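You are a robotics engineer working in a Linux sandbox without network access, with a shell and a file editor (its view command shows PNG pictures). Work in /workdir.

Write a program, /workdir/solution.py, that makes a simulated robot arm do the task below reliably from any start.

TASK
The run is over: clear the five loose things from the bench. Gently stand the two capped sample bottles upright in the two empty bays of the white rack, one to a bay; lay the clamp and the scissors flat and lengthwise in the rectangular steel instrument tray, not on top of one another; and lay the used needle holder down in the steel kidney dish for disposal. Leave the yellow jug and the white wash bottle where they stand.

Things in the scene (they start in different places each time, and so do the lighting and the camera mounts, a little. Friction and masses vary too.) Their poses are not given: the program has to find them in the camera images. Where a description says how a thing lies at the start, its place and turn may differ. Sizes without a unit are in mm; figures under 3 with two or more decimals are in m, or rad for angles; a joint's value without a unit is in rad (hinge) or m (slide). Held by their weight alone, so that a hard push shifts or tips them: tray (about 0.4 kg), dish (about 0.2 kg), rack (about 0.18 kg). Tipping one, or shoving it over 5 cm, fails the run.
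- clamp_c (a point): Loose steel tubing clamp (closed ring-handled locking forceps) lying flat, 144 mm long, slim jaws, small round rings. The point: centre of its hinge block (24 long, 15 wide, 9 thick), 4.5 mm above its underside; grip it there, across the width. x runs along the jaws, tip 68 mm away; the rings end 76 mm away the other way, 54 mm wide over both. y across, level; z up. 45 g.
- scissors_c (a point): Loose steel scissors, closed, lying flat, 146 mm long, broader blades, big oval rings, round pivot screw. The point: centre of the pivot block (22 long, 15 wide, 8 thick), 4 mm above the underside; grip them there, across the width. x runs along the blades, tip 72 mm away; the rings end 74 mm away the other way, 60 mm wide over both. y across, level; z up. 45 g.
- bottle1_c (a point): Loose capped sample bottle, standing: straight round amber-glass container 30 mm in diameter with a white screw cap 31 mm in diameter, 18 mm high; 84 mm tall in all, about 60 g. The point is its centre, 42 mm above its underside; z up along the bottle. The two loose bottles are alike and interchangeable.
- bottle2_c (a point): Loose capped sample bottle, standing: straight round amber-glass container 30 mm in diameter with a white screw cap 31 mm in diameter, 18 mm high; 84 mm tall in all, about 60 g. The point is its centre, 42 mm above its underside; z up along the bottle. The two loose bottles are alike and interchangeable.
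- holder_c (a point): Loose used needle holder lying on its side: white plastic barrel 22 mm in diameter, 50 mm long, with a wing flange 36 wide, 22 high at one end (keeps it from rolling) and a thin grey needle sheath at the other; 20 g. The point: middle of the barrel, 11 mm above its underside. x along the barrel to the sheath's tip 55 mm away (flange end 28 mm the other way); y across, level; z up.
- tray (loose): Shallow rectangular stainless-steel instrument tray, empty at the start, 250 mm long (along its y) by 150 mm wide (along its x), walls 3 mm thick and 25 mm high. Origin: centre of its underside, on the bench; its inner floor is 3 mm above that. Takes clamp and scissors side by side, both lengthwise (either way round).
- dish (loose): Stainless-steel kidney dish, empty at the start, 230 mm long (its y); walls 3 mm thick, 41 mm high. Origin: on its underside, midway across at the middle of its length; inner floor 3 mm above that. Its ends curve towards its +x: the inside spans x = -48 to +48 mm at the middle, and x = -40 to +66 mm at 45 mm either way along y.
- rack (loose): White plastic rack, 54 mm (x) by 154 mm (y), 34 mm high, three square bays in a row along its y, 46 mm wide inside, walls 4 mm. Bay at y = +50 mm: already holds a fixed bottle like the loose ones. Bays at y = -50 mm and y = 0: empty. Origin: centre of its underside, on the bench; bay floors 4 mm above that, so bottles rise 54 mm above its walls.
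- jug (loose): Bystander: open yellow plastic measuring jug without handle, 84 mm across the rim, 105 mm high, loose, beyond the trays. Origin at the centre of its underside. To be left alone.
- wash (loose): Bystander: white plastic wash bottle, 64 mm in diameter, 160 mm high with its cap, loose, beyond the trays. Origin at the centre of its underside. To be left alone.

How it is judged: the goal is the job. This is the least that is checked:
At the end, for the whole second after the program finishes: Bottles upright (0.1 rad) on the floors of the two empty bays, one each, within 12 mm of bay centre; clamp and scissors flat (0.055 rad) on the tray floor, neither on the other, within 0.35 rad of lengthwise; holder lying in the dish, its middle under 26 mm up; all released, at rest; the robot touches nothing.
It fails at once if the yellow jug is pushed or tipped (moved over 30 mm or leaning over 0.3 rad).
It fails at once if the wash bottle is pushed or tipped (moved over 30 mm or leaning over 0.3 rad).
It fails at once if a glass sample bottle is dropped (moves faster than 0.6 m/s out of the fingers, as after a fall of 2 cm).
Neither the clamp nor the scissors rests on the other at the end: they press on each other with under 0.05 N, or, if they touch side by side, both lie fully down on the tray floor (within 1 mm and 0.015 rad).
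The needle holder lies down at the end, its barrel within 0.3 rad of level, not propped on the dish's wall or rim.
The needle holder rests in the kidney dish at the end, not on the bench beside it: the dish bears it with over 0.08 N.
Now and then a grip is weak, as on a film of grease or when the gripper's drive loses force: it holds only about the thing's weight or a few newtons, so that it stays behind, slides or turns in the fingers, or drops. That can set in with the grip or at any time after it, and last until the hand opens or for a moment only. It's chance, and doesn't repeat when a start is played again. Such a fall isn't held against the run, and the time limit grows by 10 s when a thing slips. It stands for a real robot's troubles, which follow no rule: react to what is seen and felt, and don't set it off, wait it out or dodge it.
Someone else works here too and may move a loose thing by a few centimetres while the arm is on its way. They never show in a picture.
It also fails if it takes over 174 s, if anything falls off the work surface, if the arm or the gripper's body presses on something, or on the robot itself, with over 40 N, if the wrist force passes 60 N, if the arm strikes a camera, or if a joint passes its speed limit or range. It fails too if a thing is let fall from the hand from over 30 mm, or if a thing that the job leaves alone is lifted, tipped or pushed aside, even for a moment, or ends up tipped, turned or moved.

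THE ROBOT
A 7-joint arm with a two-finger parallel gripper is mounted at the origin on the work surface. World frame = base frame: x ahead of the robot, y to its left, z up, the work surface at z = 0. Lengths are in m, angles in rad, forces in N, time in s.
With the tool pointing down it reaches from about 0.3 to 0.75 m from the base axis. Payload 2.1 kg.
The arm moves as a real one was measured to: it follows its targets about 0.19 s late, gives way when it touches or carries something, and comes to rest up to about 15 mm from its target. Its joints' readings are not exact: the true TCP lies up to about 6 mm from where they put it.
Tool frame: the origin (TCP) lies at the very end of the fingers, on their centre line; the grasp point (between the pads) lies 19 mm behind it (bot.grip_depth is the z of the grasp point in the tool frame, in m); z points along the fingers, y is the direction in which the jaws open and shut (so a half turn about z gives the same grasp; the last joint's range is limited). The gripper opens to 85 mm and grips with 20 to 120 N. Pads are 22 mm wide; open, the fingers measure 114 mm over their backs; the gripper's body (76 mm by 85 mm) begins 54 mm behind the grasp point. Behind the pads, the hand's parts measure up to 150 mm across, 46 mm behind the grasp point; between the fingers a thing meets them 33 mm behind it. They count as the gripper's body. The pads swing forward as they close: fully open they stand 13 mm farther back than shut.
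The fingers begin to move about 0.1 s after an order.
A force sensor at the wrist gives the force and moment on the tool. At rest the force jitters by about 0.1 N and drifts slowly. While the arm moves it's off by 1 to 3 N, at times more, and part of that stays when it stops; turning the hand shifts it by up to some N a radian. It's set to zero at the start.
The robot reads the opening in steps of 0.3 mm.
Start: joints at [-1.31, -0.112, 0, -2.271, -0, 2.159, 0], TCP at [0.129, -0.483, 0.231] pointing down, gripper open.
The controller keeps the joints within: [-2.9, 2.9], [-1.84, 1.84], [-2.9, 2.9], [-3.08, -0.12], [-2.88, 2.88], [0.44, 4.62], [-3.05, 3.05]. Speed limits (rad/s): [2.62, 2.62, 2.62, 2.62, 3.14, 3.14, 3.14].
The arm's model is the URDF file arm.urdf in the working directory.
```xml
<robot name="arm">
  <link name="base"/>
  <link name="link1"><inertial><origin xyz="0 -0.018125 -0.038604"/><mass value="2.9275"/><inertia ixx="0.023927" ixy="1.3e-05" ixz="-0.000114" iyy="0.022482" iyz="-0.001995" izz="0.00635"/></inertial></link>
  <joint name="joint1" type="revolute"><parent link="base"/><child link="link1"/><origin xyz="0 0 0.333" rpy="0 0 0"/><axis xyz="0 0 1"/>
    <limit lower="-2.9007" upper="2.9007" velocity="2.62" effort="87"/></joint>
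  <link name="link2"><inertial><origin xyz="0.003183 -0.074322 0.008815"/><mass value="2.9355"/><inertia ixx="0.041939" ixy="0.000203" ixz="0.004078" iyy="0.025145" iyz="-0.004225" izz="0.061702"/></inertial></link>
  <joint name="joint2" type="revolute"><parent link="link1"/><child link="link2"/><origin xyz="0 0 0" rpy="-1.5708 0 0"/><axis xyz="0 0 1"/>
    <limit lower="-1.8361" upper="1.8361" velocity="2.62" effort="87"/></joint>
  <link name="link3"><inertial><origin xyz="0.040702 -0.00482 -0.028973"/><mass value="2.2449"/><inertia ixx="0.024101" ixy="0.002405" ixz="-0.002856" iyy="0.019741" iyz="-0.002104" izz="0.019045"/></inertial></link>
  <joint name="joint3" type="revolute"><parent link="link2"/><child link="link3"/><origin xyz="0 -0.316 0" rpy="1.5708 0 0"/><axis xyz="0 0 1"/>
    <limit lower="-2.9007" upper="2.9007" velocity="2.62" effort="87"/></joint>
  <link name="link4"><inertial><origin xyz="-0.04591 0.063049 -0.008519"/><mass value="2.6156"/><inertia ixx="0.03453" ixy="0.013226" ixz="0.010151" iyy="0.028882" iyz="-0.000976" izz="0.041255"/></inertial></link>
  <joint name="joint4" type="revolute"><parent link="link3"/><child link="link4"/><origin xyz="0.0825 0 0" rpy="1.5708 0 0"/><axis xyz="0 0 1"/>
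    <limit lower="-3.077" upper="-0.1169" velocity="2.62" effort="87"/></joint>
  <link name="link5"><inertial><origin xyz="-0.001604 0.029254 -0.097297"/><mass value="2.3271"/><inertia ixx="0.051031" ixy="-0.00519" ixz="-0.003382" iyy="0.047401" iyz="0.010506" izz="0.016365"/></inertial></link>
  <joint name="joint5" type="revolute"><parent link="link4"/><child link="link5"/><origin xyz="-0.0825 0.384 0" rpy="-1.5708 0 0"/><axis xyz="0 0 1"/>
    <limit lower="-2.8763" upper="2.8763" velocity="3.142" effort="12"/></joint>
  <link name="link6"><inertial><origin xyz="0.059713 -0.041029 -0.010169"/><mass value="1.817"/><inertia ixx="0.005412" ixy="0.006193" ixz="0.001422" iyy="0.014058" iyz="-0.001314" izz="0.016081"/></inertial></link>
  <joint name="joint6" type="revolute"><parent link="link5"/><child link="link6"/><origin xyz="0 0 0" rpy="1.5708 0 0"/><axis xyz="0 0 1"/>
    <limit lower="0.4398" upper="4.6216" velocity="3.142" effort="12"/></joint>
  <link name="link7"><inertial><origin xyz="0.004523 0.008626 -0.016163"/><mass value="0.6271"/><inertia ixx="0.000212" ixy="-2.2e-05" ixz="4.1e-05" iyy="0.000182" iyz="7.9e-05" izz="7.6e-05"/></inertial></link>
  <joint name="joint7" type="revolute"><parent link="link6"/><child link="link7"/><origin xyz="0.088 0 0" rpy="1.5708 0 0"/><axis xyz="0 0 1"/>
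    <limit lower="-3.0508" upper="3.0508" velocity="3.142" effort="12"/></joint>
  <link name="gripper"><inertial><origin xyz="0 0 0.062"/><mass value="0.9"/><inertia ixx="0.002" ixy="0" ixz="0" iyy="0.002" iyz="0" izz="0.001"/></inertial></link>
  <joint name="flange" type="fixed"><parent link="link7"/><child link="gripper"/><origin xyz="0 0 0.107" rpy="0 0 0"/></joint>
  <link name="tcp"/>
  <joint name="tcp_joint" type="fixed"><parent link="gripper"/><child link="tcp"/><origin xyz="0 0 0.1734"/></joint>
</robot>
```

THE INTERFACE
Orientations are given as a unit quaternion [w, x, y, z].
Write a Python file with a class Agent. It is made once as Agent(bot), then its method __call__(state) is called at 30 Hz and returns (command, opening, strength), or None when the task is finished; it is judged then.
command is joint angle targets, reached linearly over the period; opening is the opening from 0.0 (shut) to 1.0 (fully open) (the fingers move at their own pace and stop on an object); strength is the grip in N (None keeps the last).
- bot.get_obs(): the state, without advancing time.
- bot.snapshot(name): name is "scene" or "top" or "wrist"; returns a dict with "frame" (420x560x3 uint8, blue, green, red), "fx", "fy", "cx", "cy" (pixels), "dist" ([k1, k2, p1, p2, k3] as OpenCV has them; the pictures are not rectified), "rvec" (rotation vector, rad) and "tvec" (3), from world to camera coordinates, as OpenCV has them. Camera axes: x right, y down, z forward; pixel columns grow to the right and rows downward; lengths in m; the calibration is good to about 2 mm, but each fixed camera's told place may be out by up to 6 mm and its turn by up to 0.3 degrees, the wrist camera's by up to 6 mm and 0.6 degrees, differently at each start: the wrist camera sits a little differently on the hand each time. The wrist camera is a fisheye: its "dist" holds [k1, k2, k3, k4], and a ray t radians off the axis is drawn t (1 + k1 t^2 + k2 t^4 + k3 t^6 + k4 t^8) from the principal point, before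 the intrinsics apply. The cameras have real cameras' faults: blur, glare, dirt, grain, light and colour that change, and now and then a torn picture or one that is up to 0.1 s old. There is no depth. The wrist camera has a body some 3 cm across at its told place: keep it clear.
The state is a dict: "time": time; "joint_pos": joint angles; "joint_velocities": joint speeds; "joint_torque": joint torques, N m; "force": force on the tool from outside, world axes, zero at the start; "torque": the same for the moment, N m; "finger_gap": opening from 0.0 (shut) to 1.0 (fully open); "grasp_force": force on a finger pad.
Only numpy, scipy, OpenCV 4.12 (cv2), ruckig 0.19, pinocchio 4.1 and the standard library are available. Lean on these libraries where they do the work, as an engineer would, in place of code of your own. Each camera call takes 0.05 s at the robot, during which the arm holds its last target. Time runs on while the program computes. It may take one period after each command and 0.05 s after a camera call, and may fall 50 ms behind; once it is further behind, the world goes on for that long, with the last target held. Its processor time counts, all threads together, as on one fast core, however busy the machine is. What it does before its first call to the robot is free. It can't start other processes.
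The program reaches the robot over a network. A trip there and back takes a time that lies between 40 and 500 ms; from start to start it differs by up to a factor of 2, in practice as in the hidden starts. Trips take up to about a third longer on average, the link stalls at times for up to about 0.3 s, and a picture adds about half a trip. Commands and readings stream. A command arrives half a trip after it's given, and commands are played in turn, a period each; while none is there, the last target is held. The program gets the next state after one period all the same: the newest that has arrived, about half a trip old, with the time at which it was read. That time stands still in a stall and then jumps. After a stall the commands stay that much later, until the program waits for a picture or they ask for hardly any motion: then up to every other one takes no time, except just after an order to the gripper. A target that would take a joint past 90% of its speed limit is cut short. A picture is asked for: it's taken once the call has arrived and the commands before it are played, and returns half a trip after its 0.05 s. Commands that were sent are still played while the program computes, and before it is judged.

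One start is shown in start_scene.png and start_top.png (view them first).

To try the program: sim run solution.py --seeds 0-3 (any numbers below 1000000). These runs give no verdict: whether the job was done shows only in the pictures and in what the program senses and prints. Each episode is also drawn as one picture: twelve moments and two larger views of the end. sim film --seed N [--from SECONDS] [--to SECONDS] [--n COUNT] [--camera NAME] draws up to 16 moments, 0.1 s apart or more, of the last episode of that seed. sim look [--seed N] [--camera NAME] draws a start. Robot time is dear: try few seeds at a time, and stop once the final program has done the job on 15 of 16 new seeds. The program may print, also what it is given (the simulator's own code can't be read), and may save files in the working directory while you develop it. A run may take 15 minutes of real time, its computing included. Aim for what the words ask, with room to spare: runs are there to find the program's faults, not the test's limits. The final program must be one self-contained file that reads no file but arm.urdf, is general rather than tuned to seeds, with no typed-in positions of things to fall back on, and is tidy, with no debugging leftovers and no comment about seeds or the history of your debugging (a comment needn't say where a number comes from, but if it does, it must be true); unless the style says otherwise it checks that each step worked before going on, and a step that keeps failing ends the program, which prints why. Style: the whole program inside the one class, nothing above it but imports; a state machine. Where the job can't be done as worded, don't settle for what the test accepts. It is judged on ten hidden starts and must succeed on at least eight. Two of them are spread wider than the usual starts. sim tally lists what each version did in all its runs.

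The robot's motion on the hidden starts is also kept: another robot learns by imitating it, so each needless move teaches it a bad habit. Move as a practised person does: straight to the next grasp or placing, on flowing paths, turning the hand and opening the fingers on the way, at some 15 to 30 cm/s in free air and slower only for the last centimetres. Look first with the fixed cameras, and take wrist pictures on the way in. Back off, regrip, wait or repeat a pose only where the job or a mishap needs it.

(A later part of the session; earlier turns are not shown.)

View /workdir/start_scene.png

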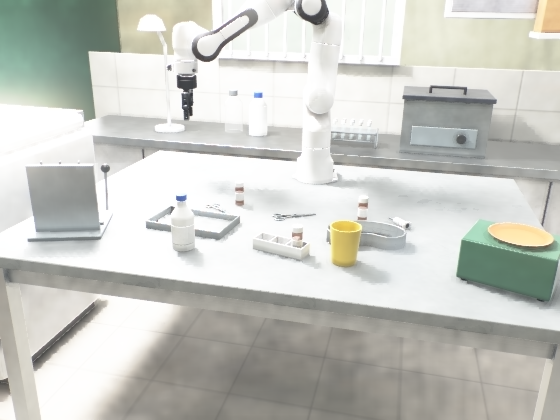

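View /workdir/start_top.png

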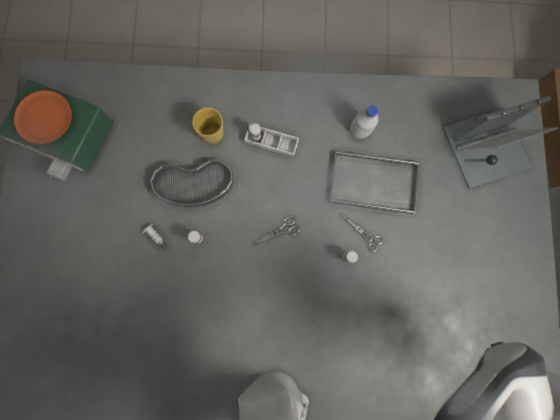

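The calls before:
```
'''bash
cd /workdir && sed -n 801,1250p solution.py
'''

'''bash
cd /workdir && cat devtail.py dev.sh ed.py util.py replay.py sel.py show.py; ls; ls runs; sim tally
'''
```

```text
            return "bottle", "fallen bottle"
        return (thing["kind"],)

    def spot_thing(self, view, span):
        """The thing's best match (sureness, pose, kind) in a wrist view, within `span` of where it was."""
        thing = self.thing
        others = [(t["kind"], t["pose"]) for t in self.things if t is not thing] + [("bottle", self.fixed_bottle())]
        if thing["setbacks"]:
            for kind, pose in others:
                self.blank_thing(view, kind, pose)
        matches = [(score / self.KINDS[kind]["seen"], pose, kind) for kind in self.guises(thing)
                   for pose, score in self.search(view, kind, self.around(thing["pose"], span),
                                                  self.yaws_to_try(kind), round(span / 0.02), thing["pose"])
                   if all(np.linalg.norm((pose - other)[:2]) > 0.025 for like, other in others
                          if like in self.guises(thing))]
        return max(matches, key=lambda match: match[0], default=(0.0, None, None))

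    def spot_home(self, view, span):
        """Update the container's pose from a wrist view, if it is seen; what is in it has moved along."""
        kind, was = self.home["kind"], self.home["pose"]
        pose, score = self.search(view, kind, self.around(was, span), was[2] + np.arange(-6, 7) * 0.07, 5, was)[0]
        if score < self.KINDS[kind]["seen"]:
            return False
        for thing in self.housemates():
            thing["pose"] = self.compose(pose, self.relative(was, thing["pose"]))
        shift = (pose - was) * [1, 1, 0]
        if not any(home["close"] for home in self.homes.values()) and np.linalg.norm(shift) < 0.025:
            self.bystanders[:, :2] += shift[:2]       # the top camera is out by about as much everywhere
            for other in [*self.homes.values(), *self.things]:
                if not other["close"]:
                    other["pose"] = other["pose"] + shift
        self.home.update(pose=pose, close=True)
        return True

    def check_load(self, view):
        """Blank the held thing out of a wrist view; for a bottle, first see whether it has slid in the fingers."""
        kind, frame = self.thing["kind"], view["hand"]
        hand = np.r_[frame.translation[:2], np.arctan2(frame.rotation[1, 0], frame.rotation[0, 0])]
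        if kind == "bottle":
            fits = [(*self.refine(view, kind, self.compose(hand, self.in_hand + [shift, 0, 0]),
                                  frame.translation[2] - self.grasp_z - slid), slid)
                    for shift in (-0.006, 0.006) for slid in (0.0, 0.009, 0.018, 0.027)]
            pose, score, slid = max(fits, key=lambda fit: fit[1] - 4 * fit[2])
            if score > self.spec("seen"):
                self.in_hand[0] = self.relative(hand, pose)[0]
                self.grasp_z += slid
        self.blank_thing(view, kind, self.compose(hand, self.in_hand), frame.translation[2] - self.grasp_z)

    # ------------------------------------------------------------------ shapes

    @staticmethod
    def outline(corners, weights, far, near=None):
        """Edge samples of a polygon given in mm, anticlockwise round the material.

        A row holds x, y, the outward normal, the edge's height where its wall faces away from the camera
        and where it faces it (nan: hidden), and the weights of three cues: an edge that is bright inside,
        an edge of either sign, and standing out from the background.
        """
        corners = np.asarray(corners, float)
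        heights = np.array([far, far if near is None else near]) / 1e3
        rows = []
        for start, side in zip(corners, np.roll(corners, -1, axis=0) - corners):
            length = np.hypot(*side)
            count = max(1, round(length / 3))
            for u in (np.arange(count) + 0.5) / count:
                rows.append([*(start + u * side) / 1e3, side[1] / length, -side[0] / length, *heights,
                             *np.multiply(weights, length / count)])
        return np.array(rows)

    def make_shapes(self):
        """Edge models of the things, each with the height of the plane that it is searched in."""
        edge, hidden = self.outline, np.nan
        white, rim, faint, bare = (1, 0, 0), (0.6, 0.4, 0), (0, 0.5, 0), (0, 0, -0.6)
        wire, blade = (0.4, 0.2, 0.4), (0.7, 0.4, 0.7)

        def box(x0, x1, y0, y1):
            return [(x0, y0), (x1, y0), (x1, y1), (x0, y1)]

        def oval(x, y, a, b):
            t = np.linspace(0, 2 * np.pi, 24, endpoint=False)
            return np.c_[x + a * np.cos(t), y + b * np.sin(t)]

        def mirrored(half):
            return half + [(x, -y) for x, y in half[::-1] if y]

        def instrument(body, shank, x, y, a, b):
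            (x0, y0), (x1, y1) = shank
            parts = [edge(mirrored(body), blade, 6),
                     edge(mirrored([(84, 14), (0, 21), (-45, 41), (-72, 41), (-88, 22)]), bare, 0)]
            for s in (1, -1):
                parts += [edge([(x1, s * y1 - 2), (x0, s * y0 - 2), (x0, s * y0 + 2), (x1, s * y1 + 2)], wire, 4),
                          edge(oval(x, s * y, a, b), wire, 4), edge(oval(x, s * y, a - 4, b - 4)[::-1], wire, 4)]
            return 0.005, np.vstack(parts)

        def basin(inside, height):
            inside = np.asarray(inside, float)
            sides = np.roll(inside, -1, axis=0) - inside
            after = sides[:, ::-1] * [1, -1] / np.hypot(*sides.T)[:, None]
            before = np.roll(after, 1, axis=0)
            outside = inside + 3 * (after + before) / (1 + (after * before).sum(1))[:, None]
            return height / 1e3, np.vstack([edge(outside, rim, height), edge(inside[::-1], rim, height),
                                            edge(outside, faint, hidden, 0), edge(inside[::-1], faint, hidden, 3)])

        cap = oval(0, 0, 15.5, 15.5)
        fallen = np.vstack([edge(box(x0, x1, -15, 15), weights, 15) for x0, x1, weights in (   # cap, glass, label, glass
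            (-42, -23, (0.6, 0.6, 0)), (-23, -4, (-1, 0, 0)), (-4, 28, (0.5, 0, 0)), (28, 42, (-1, 0, 0)))])
        bulge = np.sqrt((0.015 ** 2 - fallen[:, 1] ** 2).clip(0))     # the bands arch over it; its ends reach down
        fallen[:, 4] += bulge
        fallen[:, 5] += np.where(np.abs(fallen[:, 0]) > 0.0419, -bulge, bulge)
        return {
            "clamp": instrument([(68, 3.2), (44, 3.2), (44, 5), (12, 5), (12, 7.5), (-12, 7.5)],
                                [(-12, 4), (-52, 11)], -63, 15, 12.5, 12),
            "scissors": instrument([(72, 2), (42, 4.5), (40, 6), (11, 6.5), (11, 7.5), (-11, 7.5)],
                                   [(-11, 4), (-40, 13)], -56, 16, 18, 13.5),
            "holder": (0.012, np.vstack([
                edge(mirrored([(31, 5), (25, 5), (25, 11), (-24, 11), (-24, 18), (-28, 18)]), white, 12),
                edge(box(32, 55, -3, 3), faint, 11)])),
            "cap": (0.076, edge(cap, white, 84, 66)),
            "bottle": (0.066, np.vstack([edge(cap, (0.4, 0.3, 0), 84)] + [      # then cap, label and foot
                edge(oval(0, 0, 15, 15), (weight, 0, 0), hidden, z)
                for z, weight in ((65, 1.0), (46, -1.0), (14, 0.7), (0, -0.5))])),
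            "fallen bottle": (0.022, fallen),
            "tray": basin(box(-72, 72, -122, 122), 25),
            "dish": basin(mirrored([(48, 0), (51, 18), (59.5, 36), (70.5, 55), (71, 79), (56, 100), (34, 112),
                                    (9, 111.5), (-11, 99), (-31, 73), (-43.5, 40), (-48, 0)]), 41),
            "rack": (0.034, np.vstack([edge(box(-27, 27, -77, 77), white, 34),
                                       *[edge(box(-23, 23, y - 23, y + 23)[::-1], white, 34) for y in (-50, 0, 50)],
                                       edge(box(-27, 27, -77, 77), faint, hidden, 0),
                                       edge(cap + [0, 50], (1.5, 0, 0), 88, 70)])),
        }

    # ------------------------------------------------------------------ pictures

    def picture(self, name):
        """A snapshot with its pose (camera to world) unpacked; a wrist view is corrected and has the hand masked."""
        shot = self.bot.snapshot(name)
        self.obs = self.bot.get_obs()
        rot = cv2.Rodrigues(np.asarray(shot["rvec"], float))[0].T
        view = dict(frame=shot["frame"], rot=rot, eye=-rot @ np.asarray(shot["tvec"], float),
                    K=np.array([[shot["fx"], 0, shot["cx"]], [0, shot["fy"], shot["cy"]], [0, 0, 1.0]]),
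                    dist=np.asarray(shot["dist"], float), clear=np.ones(shot["frame"].shape[:2], np.float32),
                    gray=cv2.cvtColor(shot["frame"], cv2.COLOR_BGR2GRAY).astype(np.float32))
        if name == "wrist":
            if self.state == "survey":
                self.camera_on_hand = self.tool_frame(self.obs["joint_pos"]).actInv(pin.SE3(rot, view["eye"]))
            view["hand"] = pin.SE3(rot, view["eye"]) * self.camera_on_hand.inverse()
            view.update(self.remounted(view, self.mount))
            self.blank_hand(view)
            view["eye"] = view["eye"] - [0, 0, self.bench_z]
        return view

    @staticmethod
    def remounted(view, error):
        return dict(view, eye=view["eye"] + view["rot"] @ error[:3],
                    rot=view["rot"] @ pin.rpy.rpyToMatrix(0.0, 0.0, error[3]))

    def calibrate_wrist(self, view):
        """Find the wrist camera's mounting error from where it shows the open pads' edges."""
        tip, face, side = -0.0185, 0.0422, 0.0107
        edges = []                            # from, to, and a direction that leads off the pad
        for s, seen_to in ((1, -0.048), (-1, -0.032)):
            edges += [([-side, s * (face + 0.001), tip], [-side, s * (face + 0.006), tip], [-1, 0, 0]),
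                      ([-0.008, s * face, tip], [0.007, s * face, tip], [0, -s, 0]),
                      ([side, s * face, tip - 0.004], [side, s * face, seen_to], [1, -s, 0])]
        points = np.vstack([np.linspace(a, b, 10) for a, b, _ in edges])

        def pixels(local, error=np.zeros(4)):
            return self.project(self.remounted(view, error), local @ view["hand"].rotation.T + view["hand"].translation)

        at = pixels(points)
        along, off = (pixels(points + 1e-4 * np.repeat(d, 10, axis=0)) - at for d in (
            [np.subtract(b, a) for a, b, _ in edges], [e[2] for e in edges]))
        normal = along[:, ::-1] * [1, -1] / np.linalg.norm(along, axis=1)[:, None]
        normal *= np.sign((normal * off).sum(1))[:, None]
        units = np.array([1e-3, 1e-3, 1e-3, 0.002])
        slopes = np.stack([pixels(points, step) - at for step in np.diag(units)])
        error, grid = np.zeros(4), np.array(list(itertools.product(range(-2, 3), repeat=4)))
        for step in (3.0, 1.5, 0.7, 0.3, 0.12):
            gray = cv2.GaussianBlur(view["gray"], (0, 0), max(step, 0.8))
            slope = cv2.merge([cv2.Scharr(gray, -1, i, 1 - i, scale=1 / 32) for i in (1, 0)])
            trials = error + step * grid
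            spots = (at + np.tensordot(trials, slopes, 1)).astype(np.float32)
            contrast = (cv2.remap(slope, spots, None, cv2.INTER_LINEAR) * normal).sum(2)
            scores = np.sqrt(contrast.clip(0)).mean(1) * (1 - 2e-4 * (trials ** 2).sum(1))
            error, contrast = trials[scores.argmax()], contrast[scores.argmax()]
        if np.percentile(contrast, 20) < 2 or np.abs(error[:3]).max() > 9:
            return False
        self.mount = error * units
        return True

    @staticmethod
    def project(view, points):
        local = ((np.asarray(points, float) - view["eye"]) @ view["rot"]).reshape(-1, 1, 3)
        lens = cv2.fisheye if len(view["dist"]) == 4 else cv2
        return lens.projectPoints(local, np.zeros(3), np.zeros(3), view["K"], view["dist"])[0].reshape(-1, 2)

    def blank(self, view, points, margin):
        """Leave the outline of some points, widened by `margin` pixels, out of later matches."""
        hull = cv2.convexHull(np.round(self.project(view, points)).astype(np.int32))
        cv2.fillConvexPoly(view["clear"], hull, 0)
        cv2.polylines(view["clear"], [hull], True, 0, 2 * margin + 1)

    def blank_cylinder(self, view, x, y, radius, height):
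        self.blank(view, [[x + radius * np.cos(a), y + radius * np.sin(a), z]
                          for a in np.arange(12) * np.pi / 6 for z in (0, height)], 1)

    def blank_thing(self, view, kind, pose, lift=0.0):
        points = self.contour(kind, pose)
        self.blank(view, [[*p, lift + z] for p in points for z in (0, self.KINDS[kind]["top"])], 2)
        if kind == "rack":
            self.blank_thing(view, "bottle", self.compose(pose, [0, 0.05, 0]), 0.004)

    def blank_hand(self, view):
        half = self.gap() / 2
        tip = -0.004 - self.swing(self.gap())
        boxes = [((-0.019, 0.019), (-0.05, 0.05), (-0.085, -0.13))]
        for s in (1, -1):
            boxes += [((-0.011, 0.011), (s * half, s * (half + 0.011)), (tip, tip - 0.04)),
                      ((-0.019, 0.019), (s * (half + 0.004), s * (half + 0.015)), (tip - 0.042, -0.075)),
                      ((-0.008, 0.008), (s * (half + 0.01), s * (half + 0.03)), (tip - 0.042, -0.12)),
                      ((-0.012, 0.012), (s * (half + 0.03), s * 0.06), (tip - 0.058, -0.12))]
        for box in boxes:
            self.blank(view, [view["hand"].act(np.array(p)) for p in itertools.product(*box)], 2)

    @staticmethod
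    def rectify(view, images, z, area, cell):
        """The images as seen on the level plane z; columns run along x, rows along y."""
        x0, x1, y0, y1 = area
        rays = view["rot"].T @ np.c_[[cell, 0, 0], [0, cell, 0], np.array([x0, y0, z]) - view["eye"]]
        size = (round((x1 - x0) / cell) + 1, round((y1 - y0) / cell) + 1)
        lens = cv2.fisheye if len(view["dist"]) == 4 else cv2
        maps = lens.initUndistortRectifyMap(view["K"], view["dist"], np.linalg.inv(rays), np.eye(3), size,
                                            cv2.CV_32FC1)
        return [cv2.remap(image, *maps, cv2.INTER_LINEAR) for image in images]

    def cues(self, view, shape, z, area, cell, soft):
        """The cues that a shape uses, on the plane z, and a mask of where that plane is in sight.

        Cues 0 and 1 are the edge direction, 2 and 3 the same without its sign, 4 is standing out from the
        background. An edge counts fully once it is well over `soft` times the grain of the picture.
        """
        gray, clear = self.rectify(view, [view["gray"], view["clear"]], z, area, cell)
        pixel = float((view["eye"][2] - z) / view["K"][0, 0] / cell)
        gray = cv2.GaussianBlur(gray, (0, 0), 0.6 * pixel)
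        gx, gy = (cv2.Scharr(gray, -1, i, 1 - i, scale=pixel / 32) for i in (1, 0))
        clear = cv2.erode((clear > 0.99).astype(np.float32), np.ones((3, 3), np.uint8))
        size = cv2.magnitude(gx, gy) + 1e-6
        grain = max(float(np.median(size[::3, ::3])), 0.6)
        gain = clear / np.sqrt(size ** 2 + (soft * grain) ** 2)
        cues = {0: gx * gain, 1: gy * gain}
        if shape[:, 7].any():
            cues.update({2: (gx * gx - gy * gy) * gain / size, 3: 2 * gx * gy * gain / size})
        if shape[:, 8].any():
            background = cv2.medianBlur(gray.astype(np.uint8), int(0.05 / cell) | 1)
            stain = cv2.dilate(np.abs(gray - background), np.ones((3, 3), np.uint8))
            cues[4] = clear * stain / np.sqrt(stain ** 2 + (8 * grain) ** 2)
        return cues, clear

    def edges_seen(self, shape, pose, eye, z, lift=0.0):
        """Where a thing's edges appear on the plane z from `eye`, the cues expected there, their weights."""
        turn = self.turn(pose[2]).T
        xy, normal = shape[:, :2] @ turn + pose[:2] - eye[:2], shape[:, 2:4] @ turn
        height = np.where((xy * normal).sum(1) < 0, shape[:, 5], shape[:, 4]) + lift
        nx, ny = normal.T
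        expected = np.array([-nx, -ny, nx * nx - ny * ny, 2 * nx * ny, np.ones(len(nx))]) * shape.T[[6, 6, 7, 7, 8]]
        seen = ~np.isnan(height)
        spots = eye[:2] + xy * ((eye[2] - z) / (eye[2] - height))[:, None]
        return spots[seen], expected[:, seen], np.abs(shape[seen, 6]) + shape[seen, 7:].sum(1).clip(0)

    def refine(self, view, kind, pose, lift=0.0):
        """The best fit of a thing within some 9 mm of `pose`, and its score (1: every edge is strong)."""
        z, shape = self.shapes[kind]
        z, eye, pose = z + lift, view["eye"], np.array(pose, float)
        radius = np.hypot(*shape[:, :2].T).max()
        cell = min(0.8 * (eye[2] - z) / view["K"][0, 0], 0.002)
        spots = self.edges_seen(shape, pose, eye, z, lift)[0]
        low, high = spots.min(0) - 0.02, spots.max(0) + 0.02
        cues, clear = self.cues(view, shape, z, (low[0], high[0], low[1], high[1]), cell, 8.0)
        steps = np.arange(-2, 3)
        shifts = np.array(list(itertools.product(steps, steps)))[:, None]
        for step in (0.003, 0.0012, 0.0004):
            smooth = {k: cv2.GaussianBlur(cue, (0, 0), max(0.4 * step / cell, 0.5)) for k, cue in cues.items()}
            score, start = -np.inf, pose
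            for turn in (steps * step / radius if kind not in ("bottle", "cap") else [0]):
                spots, expected, weights = self.edges_seen(shape, start + [0, 0, turn], eye, z, lift)
                at = ((spots + shifts * step - low) / cell).astype(np.float32)
                in_sight = cv2.remap(clear, at, None, cv2.INTER_LINEAR) @ weights
                scores = sum(cv2.remap(cue, at, None, cv2.INTER_LINEAR) @ expected[k] for k, cue in smooth.items())
                scores /= np.maximum(in_sight, self.LEAST_IN_SIGHT * weights.sum())
                if scores.max() > score:
                    score, pose = scores.max(), start + [*shifts[scores.argmax(), 0] * step, turn]
        return pose, score

    def search(self, view, kind, area, yaws, count, expected_at=None):
        """The best matches (pose, score) of a thing with its centre in `area` and in reach, best first.

        The best match next to `expected_at` is always among them, and is favoured a little.
        """
        z, shape = self.shapes[kind]
        cell, eye = 0.004, view["eye"]
        half = int(np.hypot(*shape[:, :2].T).max() / cell) + 4
        cues, clear = self.cues(view, shape, z, np.add(area, half * cell * np.array([-1, 1, -1, 1])), cell / 2, 4.0)
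        if kind in ("clamp", "scissors", "tray", "dish"):     # thin steel has no steady sign at this scale
            del cues[0], cues[1]
        extent = (np.array(clear.shape) + 1) // 2
        rows, cols = extent - 2 * half
        size = [cv2.getOptimalDFTSize(int(n)) for n in extent]

        def spectrum(image):
            return cv2.dft(np.pad(cv2.pyrDown(image), [(0, n) for n in size - extent]))

        def correlate(layers, at):
            total = 0
            for image, values in layers:
                stencil = np.zeros(size, np.float32)
                np.add.at(stencil, at, values.astype(np.float32))
                total += cv2.mulSpectrums(image, cv2.dft(stencil, nonzeroRows=2 * half + 1), 0, conjB=True)
            return cv2.idft(total, flags=cv2.DFT_SCALE | cv2.DFT_REAL_OUTPUT)[:rows, :cols]

        cues, clear = {k: spectrum(cue) for k, cue in cues.items()}, spectrum(clear)
        middle = np.array([area[0] + area[1], area[2] + area[3]]) / 2
        best, best_yaw = np.full((rows, cols), -1.0), np.zeros((rows, cols))
        for yaw in yaws:
            spots, expected, weights = self.edges_seen(shape, np.r_[middle, yaw], eye, z)
            at = tuple(np.clip(np.round((spots - middle) / cell).astype(int) + half, 0, 2 * half).T[::-1])
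            in_sight = correlate([(clear, weights)], at) if "hand" in view else weights.sum()
            score = correlate([(cue, expected[k]) for k, cue in cues.items()], at)
            score /= np.maximum(in_sight, self.LEAST_IN_SIGHT * weights.sum())
            best_yaw[score > best] = yaw
            best = np.maximum(best, score)
        xs, ys = np.meshgrid(area[0] + cell * np.arange(cols), area[2] + cell * np.arange(rows))
        best[np.hypot(xs, ys) > self.OUTER_REACH] = -1
        near = np.zeros_like(xs) if expected_at is None else np.hypot(xs - expected_at[0], ys - expected_at[1]) < 0.024
        matches = []
        for i in range(count):
            peak = (best + (i == 0) * near).argmax()
            pose, score = self.refine(view, kind, [xs.flat[peak], ys.flat[peak], best_yaw.flat[peak]])
            if kind == "fallen bottle":       # it looks much the same turned end for end about its label
                pose, score = max((pose, score), self.refine(view, kind, self.compose(pose, [0.024, 0.0, np.pi])),
                                  key=lambda match: match[1])
            matches.append((pose, score * (1.15 if near.flat[peak] else 1.0)))
            best[np.hypot(xs - xs.flat[peak], ys - ys.flat[peak]) < (0.009 if kind in self.homes else 0.024)] = -1
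        return sorted(matches, key=lambda match: -match[1])
```

```text


import pickle, time, os, traceback
_Base = Agent
class Agent(_Base):
    def __init__(s, bot):
        s.L=[]; s.P=[]; s.EV=[]; s.depth=0
        super().__init__(bot)
    def enter(s, state):
        if s.obs is not None:
            s.EV.append((len(s.L),s.obs['time'],state,s.thing and s.thing['kind']))
        super().enter(state)
    def picture(s, name):
        v=super().picture(name)
        d={k:v[k] for k in ('frame','rot','eye','K','dist')}; d['clear']=cv2.imencode('.png',v['clear'].astype(np.uint8))[1]; d['frame']=cv2.imencode('.jpg',d['frame'],[cv2.IMWRITE_JPEG_QUALITY,97])[1]
        if 'hand' in v: d['hand']=v['hand'].homogeneous.copy()
        d.update(name=name,state=s.state,k=len(s.L),t=s.obs['time'],fits=[],obs=s.obs,kind=s.thing and s.thing['kind'],in_hand=s.in_hand.copy(),bench=s.bench_z,prior=None if s.thing is None else s.thing['pose'].copy(),homes={k:h['pose'] for k,h in s.homes.items()},grasp_z=s.grasp_z)
        v['dev']=d; s.P.append(d); return v
    def refine(s,view,kind,pose,*a,**k):
        r=super().refine(view,kind,pose,*a,**k)
        if 'dev' in view: view['dev']['fits'].append((kind,r[0].copy(),float(r[1]),a[0] if a else k.get('lift',0.)))
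        return r
    def __call__(s, st):
        try: r=super().__call__(st)
        except Exception: print(traceback.format_exc()); r=None
        if r is None:
            try:
                s.state='end'; s.picture('top'); s.picture('wrist')
            except Exception: pass
            f=f'runs/t{time.time():.3f}_{os.getpid()}.pkl'
            pickle.dump(dict(L=s.L,P=s.P,EV=s.EV,mount=s.mount,things=s.things,homes=s.homes),open(f,'wb')); print('FILE',f)
        else: s.L.append((s.obs,r[0].copy(),s.q.copy(),np.r_[s.hand(),s.hand_z()],r[1],s.state))
        return r


DROP = None
#DROPLINE
if DROP:
    _Dev = Agent
    class Agent(_Dev):
        "emulates a slip: the jaws open for a moment behind the program's back"
        def __init__(s,bot): super().__init__(bot); s.n=0; s.todo=list(DROP); s.op=0
        def __call__(s,st):
            r=super().__call__(st)
            if r is None: return r
            s.n=s.n+1 if s.state=='carry' else 0
            if s.todo and s.n==s.todo[0][1] and s.thing['kind'] in s.todo[0][0] and not s.thing['setbacks']:
                s.op=s.todo[0][3]; s.w=s.spec('width')+s.todo[0][2]; s.todo.pop(0); print('emulated slip',s.thing['kind'],st['time'])
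            if s.op: s.op-=1; return r[0],s.w/.085,r[2]
            return r
cat solution.py devtail.py | sed "s/^#DROPLINE/DROP = ${2:-None}/" > dev.py; sim run dev.py --seeds $1 | python ren.py | grep -v FILE
import re
class Ed:
    def __init__(s,f='solution.py'): s.f=f; s.t=open(f).read()
    def r(s,a,b):
        assert s.t.count(a)==1,(s.t.count(a),a); s.t=s.t.replace(a,b)
    def m(s,name,new):
        "replace a whole method"
        m=re.search(r'(    @staticmethod\n)?    def '+name+r'\(.*?(?=\n\n    (def |@|# ---)|\Z)',s.t,re.S); assert m,name
        s.t=s.t[:m.start()]+new.strip('\n')+s.t[m.end():]
    def w(s): open(s.f,'w').write(s.t.rstrip('\n').replace('\n\n\n    ','\n\n    ')+'\n')
import pickle,cv2,numpy as np,pinocchio as pin
def load(s): return pickle.load(open(f'data/s{s}.pkl','rb'))
def proj(c,P):
    P=np.asarray(P,float).reshape(-1,3)
    R=cv2.Rodrigues(np.asarray(c['rvec'],float))[0]
    X=P@R.T+c['tvec']; d=c['dist']
    if len(d)==4:
        r=np.hypot(X[:,0],X[:,1])+1e-12; t=np.arctan2(r,X[:,2])
        s=t*(1+d[0]*t**2+d[1]*t**4+d[2]*t**6+d[3]*t**8)/r
    else:
        r2=(X[:,0]**2+X[:,1]**2)/X[:,2]**2
        s=(1+d[0]*r2+d[1]*r2**2+d[4]*r2**3)/X[:,2]
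    return np.c_[c['fx']*X[:,0]*s+c['cx'],c['fy']*X[:,1]*s+c['cy']]
def ortho(c,z=0,x=(0.2,0.9),y=(-0.6,0.6),res=0.0015):
    xs=np.arange(x[1],x[0],-res); ys=np.arange(y[1],y[0],-res)
    Y,X=np.meshgrid(ys,xs)
    uv=proj(c,np.c_[X.ravel(),Y.ravel(),np.full(X.size,z)]).astype(np.float32).reshape(*X.shape,2)
    return cv2.remap(c['frame'],uv[...,0],uv[...,1],cv2.INTER_CUBIC)
def tile(I,n):
    I=list(I)
    while len(I)%n: I.append(np.zeros_like(I[0]))
    return np.vstack([np.hstack(I[i:i+n]) for i in range(0,len(I),n)])
model=pin.buildModelFromUrdf('arm.urdf'); data=model.createData()
def fk(q):
    pin.framesForwardKinematics(model,data,np.array(q)); return data.oMf[model.getFrameId('tcp')].homogeneous.copy()
def campose(c):
    T=np.eye(4);T[:3,:3]=cv2.Rodrigues(np.asarray(c['rvec'],float))[0];T[:3,3]=c['tvec'];return np.linalg.inv(T)
def plot(series,W=1700,H=220,xr=None):
    out=[]
    cols=[(0,0,255),(0,150,0),(255,0,0),(0,0,0),(200,0,200),(0,160,200),(150,150,0)]
    for name,t,Y in series:
        t=np.asarray(t);Y=np.asarray(Y).reshape(len(t),-1)
        if xr: m=(t>=xr[0])&(t<=xr[1]); t=t[m];Y=Y[m]
        im=np.full((H,W,3),255,np.uint8); lo,hi=Y.min(),Y.max()+1e-9
        X=lambda t_:50+(t_-t[0])/(t[-1]-t[0])*(W-60); V=lambda y:H-15-(y-lo)/(hi-lo)*(H-30)
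        for v in np.linspace(lo,hi,5): cv2.line(im,(50,int(V(v))),(W,int(V(v))),(220,)*3); cv2.putText(im,f'{v:.3g}',(0,int(V(v))+4),0,.4,(0,0,0))
        if lo<0<hi: cv2.line(im,(50,int(V(0))),(W,int(V(0))),(120,)*3)
        for v in np.arange(np.ceil(t[0]),t[-1],max(1,int((t[-1]-t[0])/30))): cv2.line(im,(int(X(v)),0),(int(X(v)),H),(230,)*3); cv2.putText(im,f'{v:.0f}',(int(X(v)),H-2),0,.4,(0,0,0))
        for k in range(Y.shape[1]): cv2.polylines(im,[np.c_[X(t),V(Y[:,k])].astype(np.int32)],False,cols[k%7],1,cv2.LINE_AA)
        cv2.putText(im,name,(60,14),0,.5,(0,0,0)); out.append(im)
    return np.vstack(out)

def run(s):
    r=pickle.load(open(f'runs/s{s}.pkl','rb'))
    for p in r['P']:
        if p['frame'].ndim<3: p['frame']=cv2.imdecode(p['frame'],1); p['clear']=cv2.imdecode(p['clear'],0)
    return r
from show import *
def mk(p,a):
    v=dict(p); v['gray']=cv2.cvtColor(p['frame'],cv2.COLOR_BGR2GRAY).astype(np.float32); v['clear']=np.ones((420,560),np.float32); a.obs=p['obs']
    if 'hand' in p:
        v['hand']=pin.SE3(p['hand']); v['eye']=p['eye']+[0,0,p['bench']]; a.blank_hand(v); v['eye']=p['eye']
    return v
from show import *
# usage: sel.py "cond" seeds...
I=[]
for s in sys.argv[2:]:
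    r=run(s)
    for i,p in enumerate(r['P']):
        if eval(sys.argv[1]):
            f=draw(p); cv2.putText(f,f's{s} #{i}',(3,40),0,.6,(255,0,0),2); I.append(f)
I=I[:30]; n=4 if len(I)<=16 else 6
cv2.imwrite('m.png',tile(I,n)); print(len(I))
from util import *
import sys
from solution import Agent
np.set_printoptions(precision=1,suppress=True,linewidth=200)
A=Agent(None)
def draw(p,crop=True):
    f=p['frame'].copy(); f[p['clear']==0]=f[p["clear"]==0]*[1,.85,1]; f=cv2.resize(f,None,fx=2,fy=2,interpolation=cv2.INTER_CUBIC)
    best={}
    for k,q,s,l in p['fits']:
        g="i" if k in("clamp","scissors") else k
        if g not in best or s>best[g][2]: best[g]=(k,q,s,l)
    for k,q,s,l in best.values():
        sp,e,w=A.edges_seen(A.shapes[k][1],q,p['eye'],0,l)
        for u in A.project(p,np.c_[sp,np.zeros(len(sp))][w>0]): cv2.circle(f,(int(u[0]*2+1),int(u[1]*2+1)),0,(0,0,255),-1)
    f=f[130:690,280:730].copy() if p['name']=='wrist' else cv2.resize(f[100:660,100:1000],(450,280)); 
    if f.shape[0]<560: f=np.vstack([f,f*0])
    cv2.putText(f,f"{p['t']:.1f} {p['state']} "+' '.join(f'{k[:4]} {s:.2f}' for k,q,s,l in best.values()),(3,16),0,.55,(0,0,255),2)
    return f
if __name__=='__main__':
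  r=run(sys.argv[1]); log=r['L']
  cv2.imwrite('m.png',tile([draw(p) for p in r['P'] if p['state']!='survey'][int(sys.argv[2]) if len(sys.argv)>2 else 0:][:16],4))
  t=np.array([l[0]['time'] for l in log]); Q=np.array([l[0]['joint_pos'] for l in log]); P=np.array([l[3] for l in log])
  X=np.array([fk(q)[:3,3] for q in Q]); F=np.array([l[0]['force'] for l in log]); k=np.arange(len(t))/30
  d=min(range(4,16),key=lambda d:np.median(abs(X[d:]-P[:-d][:,[0,1,3]]).sum(1)))
  V=np.array([np.linalg.norm(pin.computeFrameJacobian(model,data,l[0]['joint_pos'],model.getFrameId('tcp'),pin.LOCAL_WORLD_ALIGNED)[:3]@l[0]['joint_velocities']) for l in log])
  cv2.imwrite('m1.png',plot([('z',t,np.c_[X[:,2],P[:,3]]),('speed',t,V),(f'err mm d={d}',t[d:],np.clip(1e3*(X[d:]-P[:-d][:,[0,1,3]]),-10,10)),('F',t,F),('gap, gf',t,np.c_[[l[0]['finger_gap']*85 for l in log],[l[0]['grasp_force'] for l in log]])],W=1900,H=260))
  print('mount',r['mount']*1e3)
  for i,tt,s,kind in r['EV']:
    i=min(i,len(log)-1); T=fk(Q[i]); print(f'{tt:5.1f} {s:9s}{kind}',1e3*(X[i]-P[i][[0,1,3]])[:2],f'z {X[i,2]*1e3:.1f} ref {P[i,3]*1e3:.1f} tilt',T[:2,2]*1e3,F[i],f"gap {log[i][0]['finger_gap']*85:.1f} {log[i][0]['grasp_force']:.0f}")
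GT.pkl
R.pkl
arm.urdf
data
dev.py
dev.sh
devtail.py
ed.py
exp
explore.py
grab.py
m.png
m0.png
m1.png
pics
ren.py
replay.py
rows.pkl
runs
sel.py
show.py
solution.py
start_scene.png
start_top.png
stats.py
sysid.py
t1.py
t2.py
t3.py
t4.py
t5.py
t6.py
t7.py
t8.py
t9.py
trace.py
util.py
v1.py
vis.py
weak.py
s1.pkl
s10.pkl
s11.pkl
s12.pkl
s13.pkl
s14.pkl
s15.pkl
s16.pkl
s17.pkl
s18.pkl
s19.pkl
s2.pkl
s20.pkl
s21.pkl
s22.pkl
s23.pkl
s24.pkl
s25.pkl
s3.pkl
s4.pkl
s5.pkl
s6.pkl
s7.pkl
s8.pkl
s9.pkl
version 1, grab.py: 4 runs, on seeds 0-3; peak wrist force 0 N, highest fall 0 mm, largest shift of a thing to be left alone 0 mm
version 2, grab.py: 28 runs, on seeds 0-27; peak wrist force 0 N, highest fall 0 mm, largest shift of a thing to be left alone 0 mm
version 3, explore.py: 1 runs, on seeds 1; peak wrist force 13 N, highest fall 0 mm, largest shift of a thing to be left alone 0 mm
version 4, dev.py: 1 runs, on seeds 1; peak wrist force 18 N, highest fall 0 mm, largest shift of a thing to be left alone 0 mm
version 5, dev.py: 1 runs, on seeds 1; peak wrist force 19 N, highest fall 0 mm, largest shift of a thing to be left alone 0 mm
version 6, dev.py: 8 runs, on seeds 2-9; peak wrist force 34 N, highest fall 0 mm, largest shift of a thing to be left alone 0 mm
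version 7, dev.py: 8 runs, on seeds 10-17; peak wrist force 16 N, highest fall 11 mm, largest shift of a thing to be left alone 0 mm
version 8, dev.py: 4 runs, on seeds 18-21; peak wrist force 17 N, highest fall 98 mm, largest shift of a thing to be left alone 0 mm
version 9, dev.py: 4 runs, on seeds 22-25; peak wrist force 18 N, highest fall 103 mm, largest shift of a thing to be left alone 14 mm
version 10, dev.py: 1 runs, on seeds 24; peak wrist force 19 N, highest fall 0 mm, largest shift of a thing to be left alone 0 mm
The program as it stands hasn't run.
```

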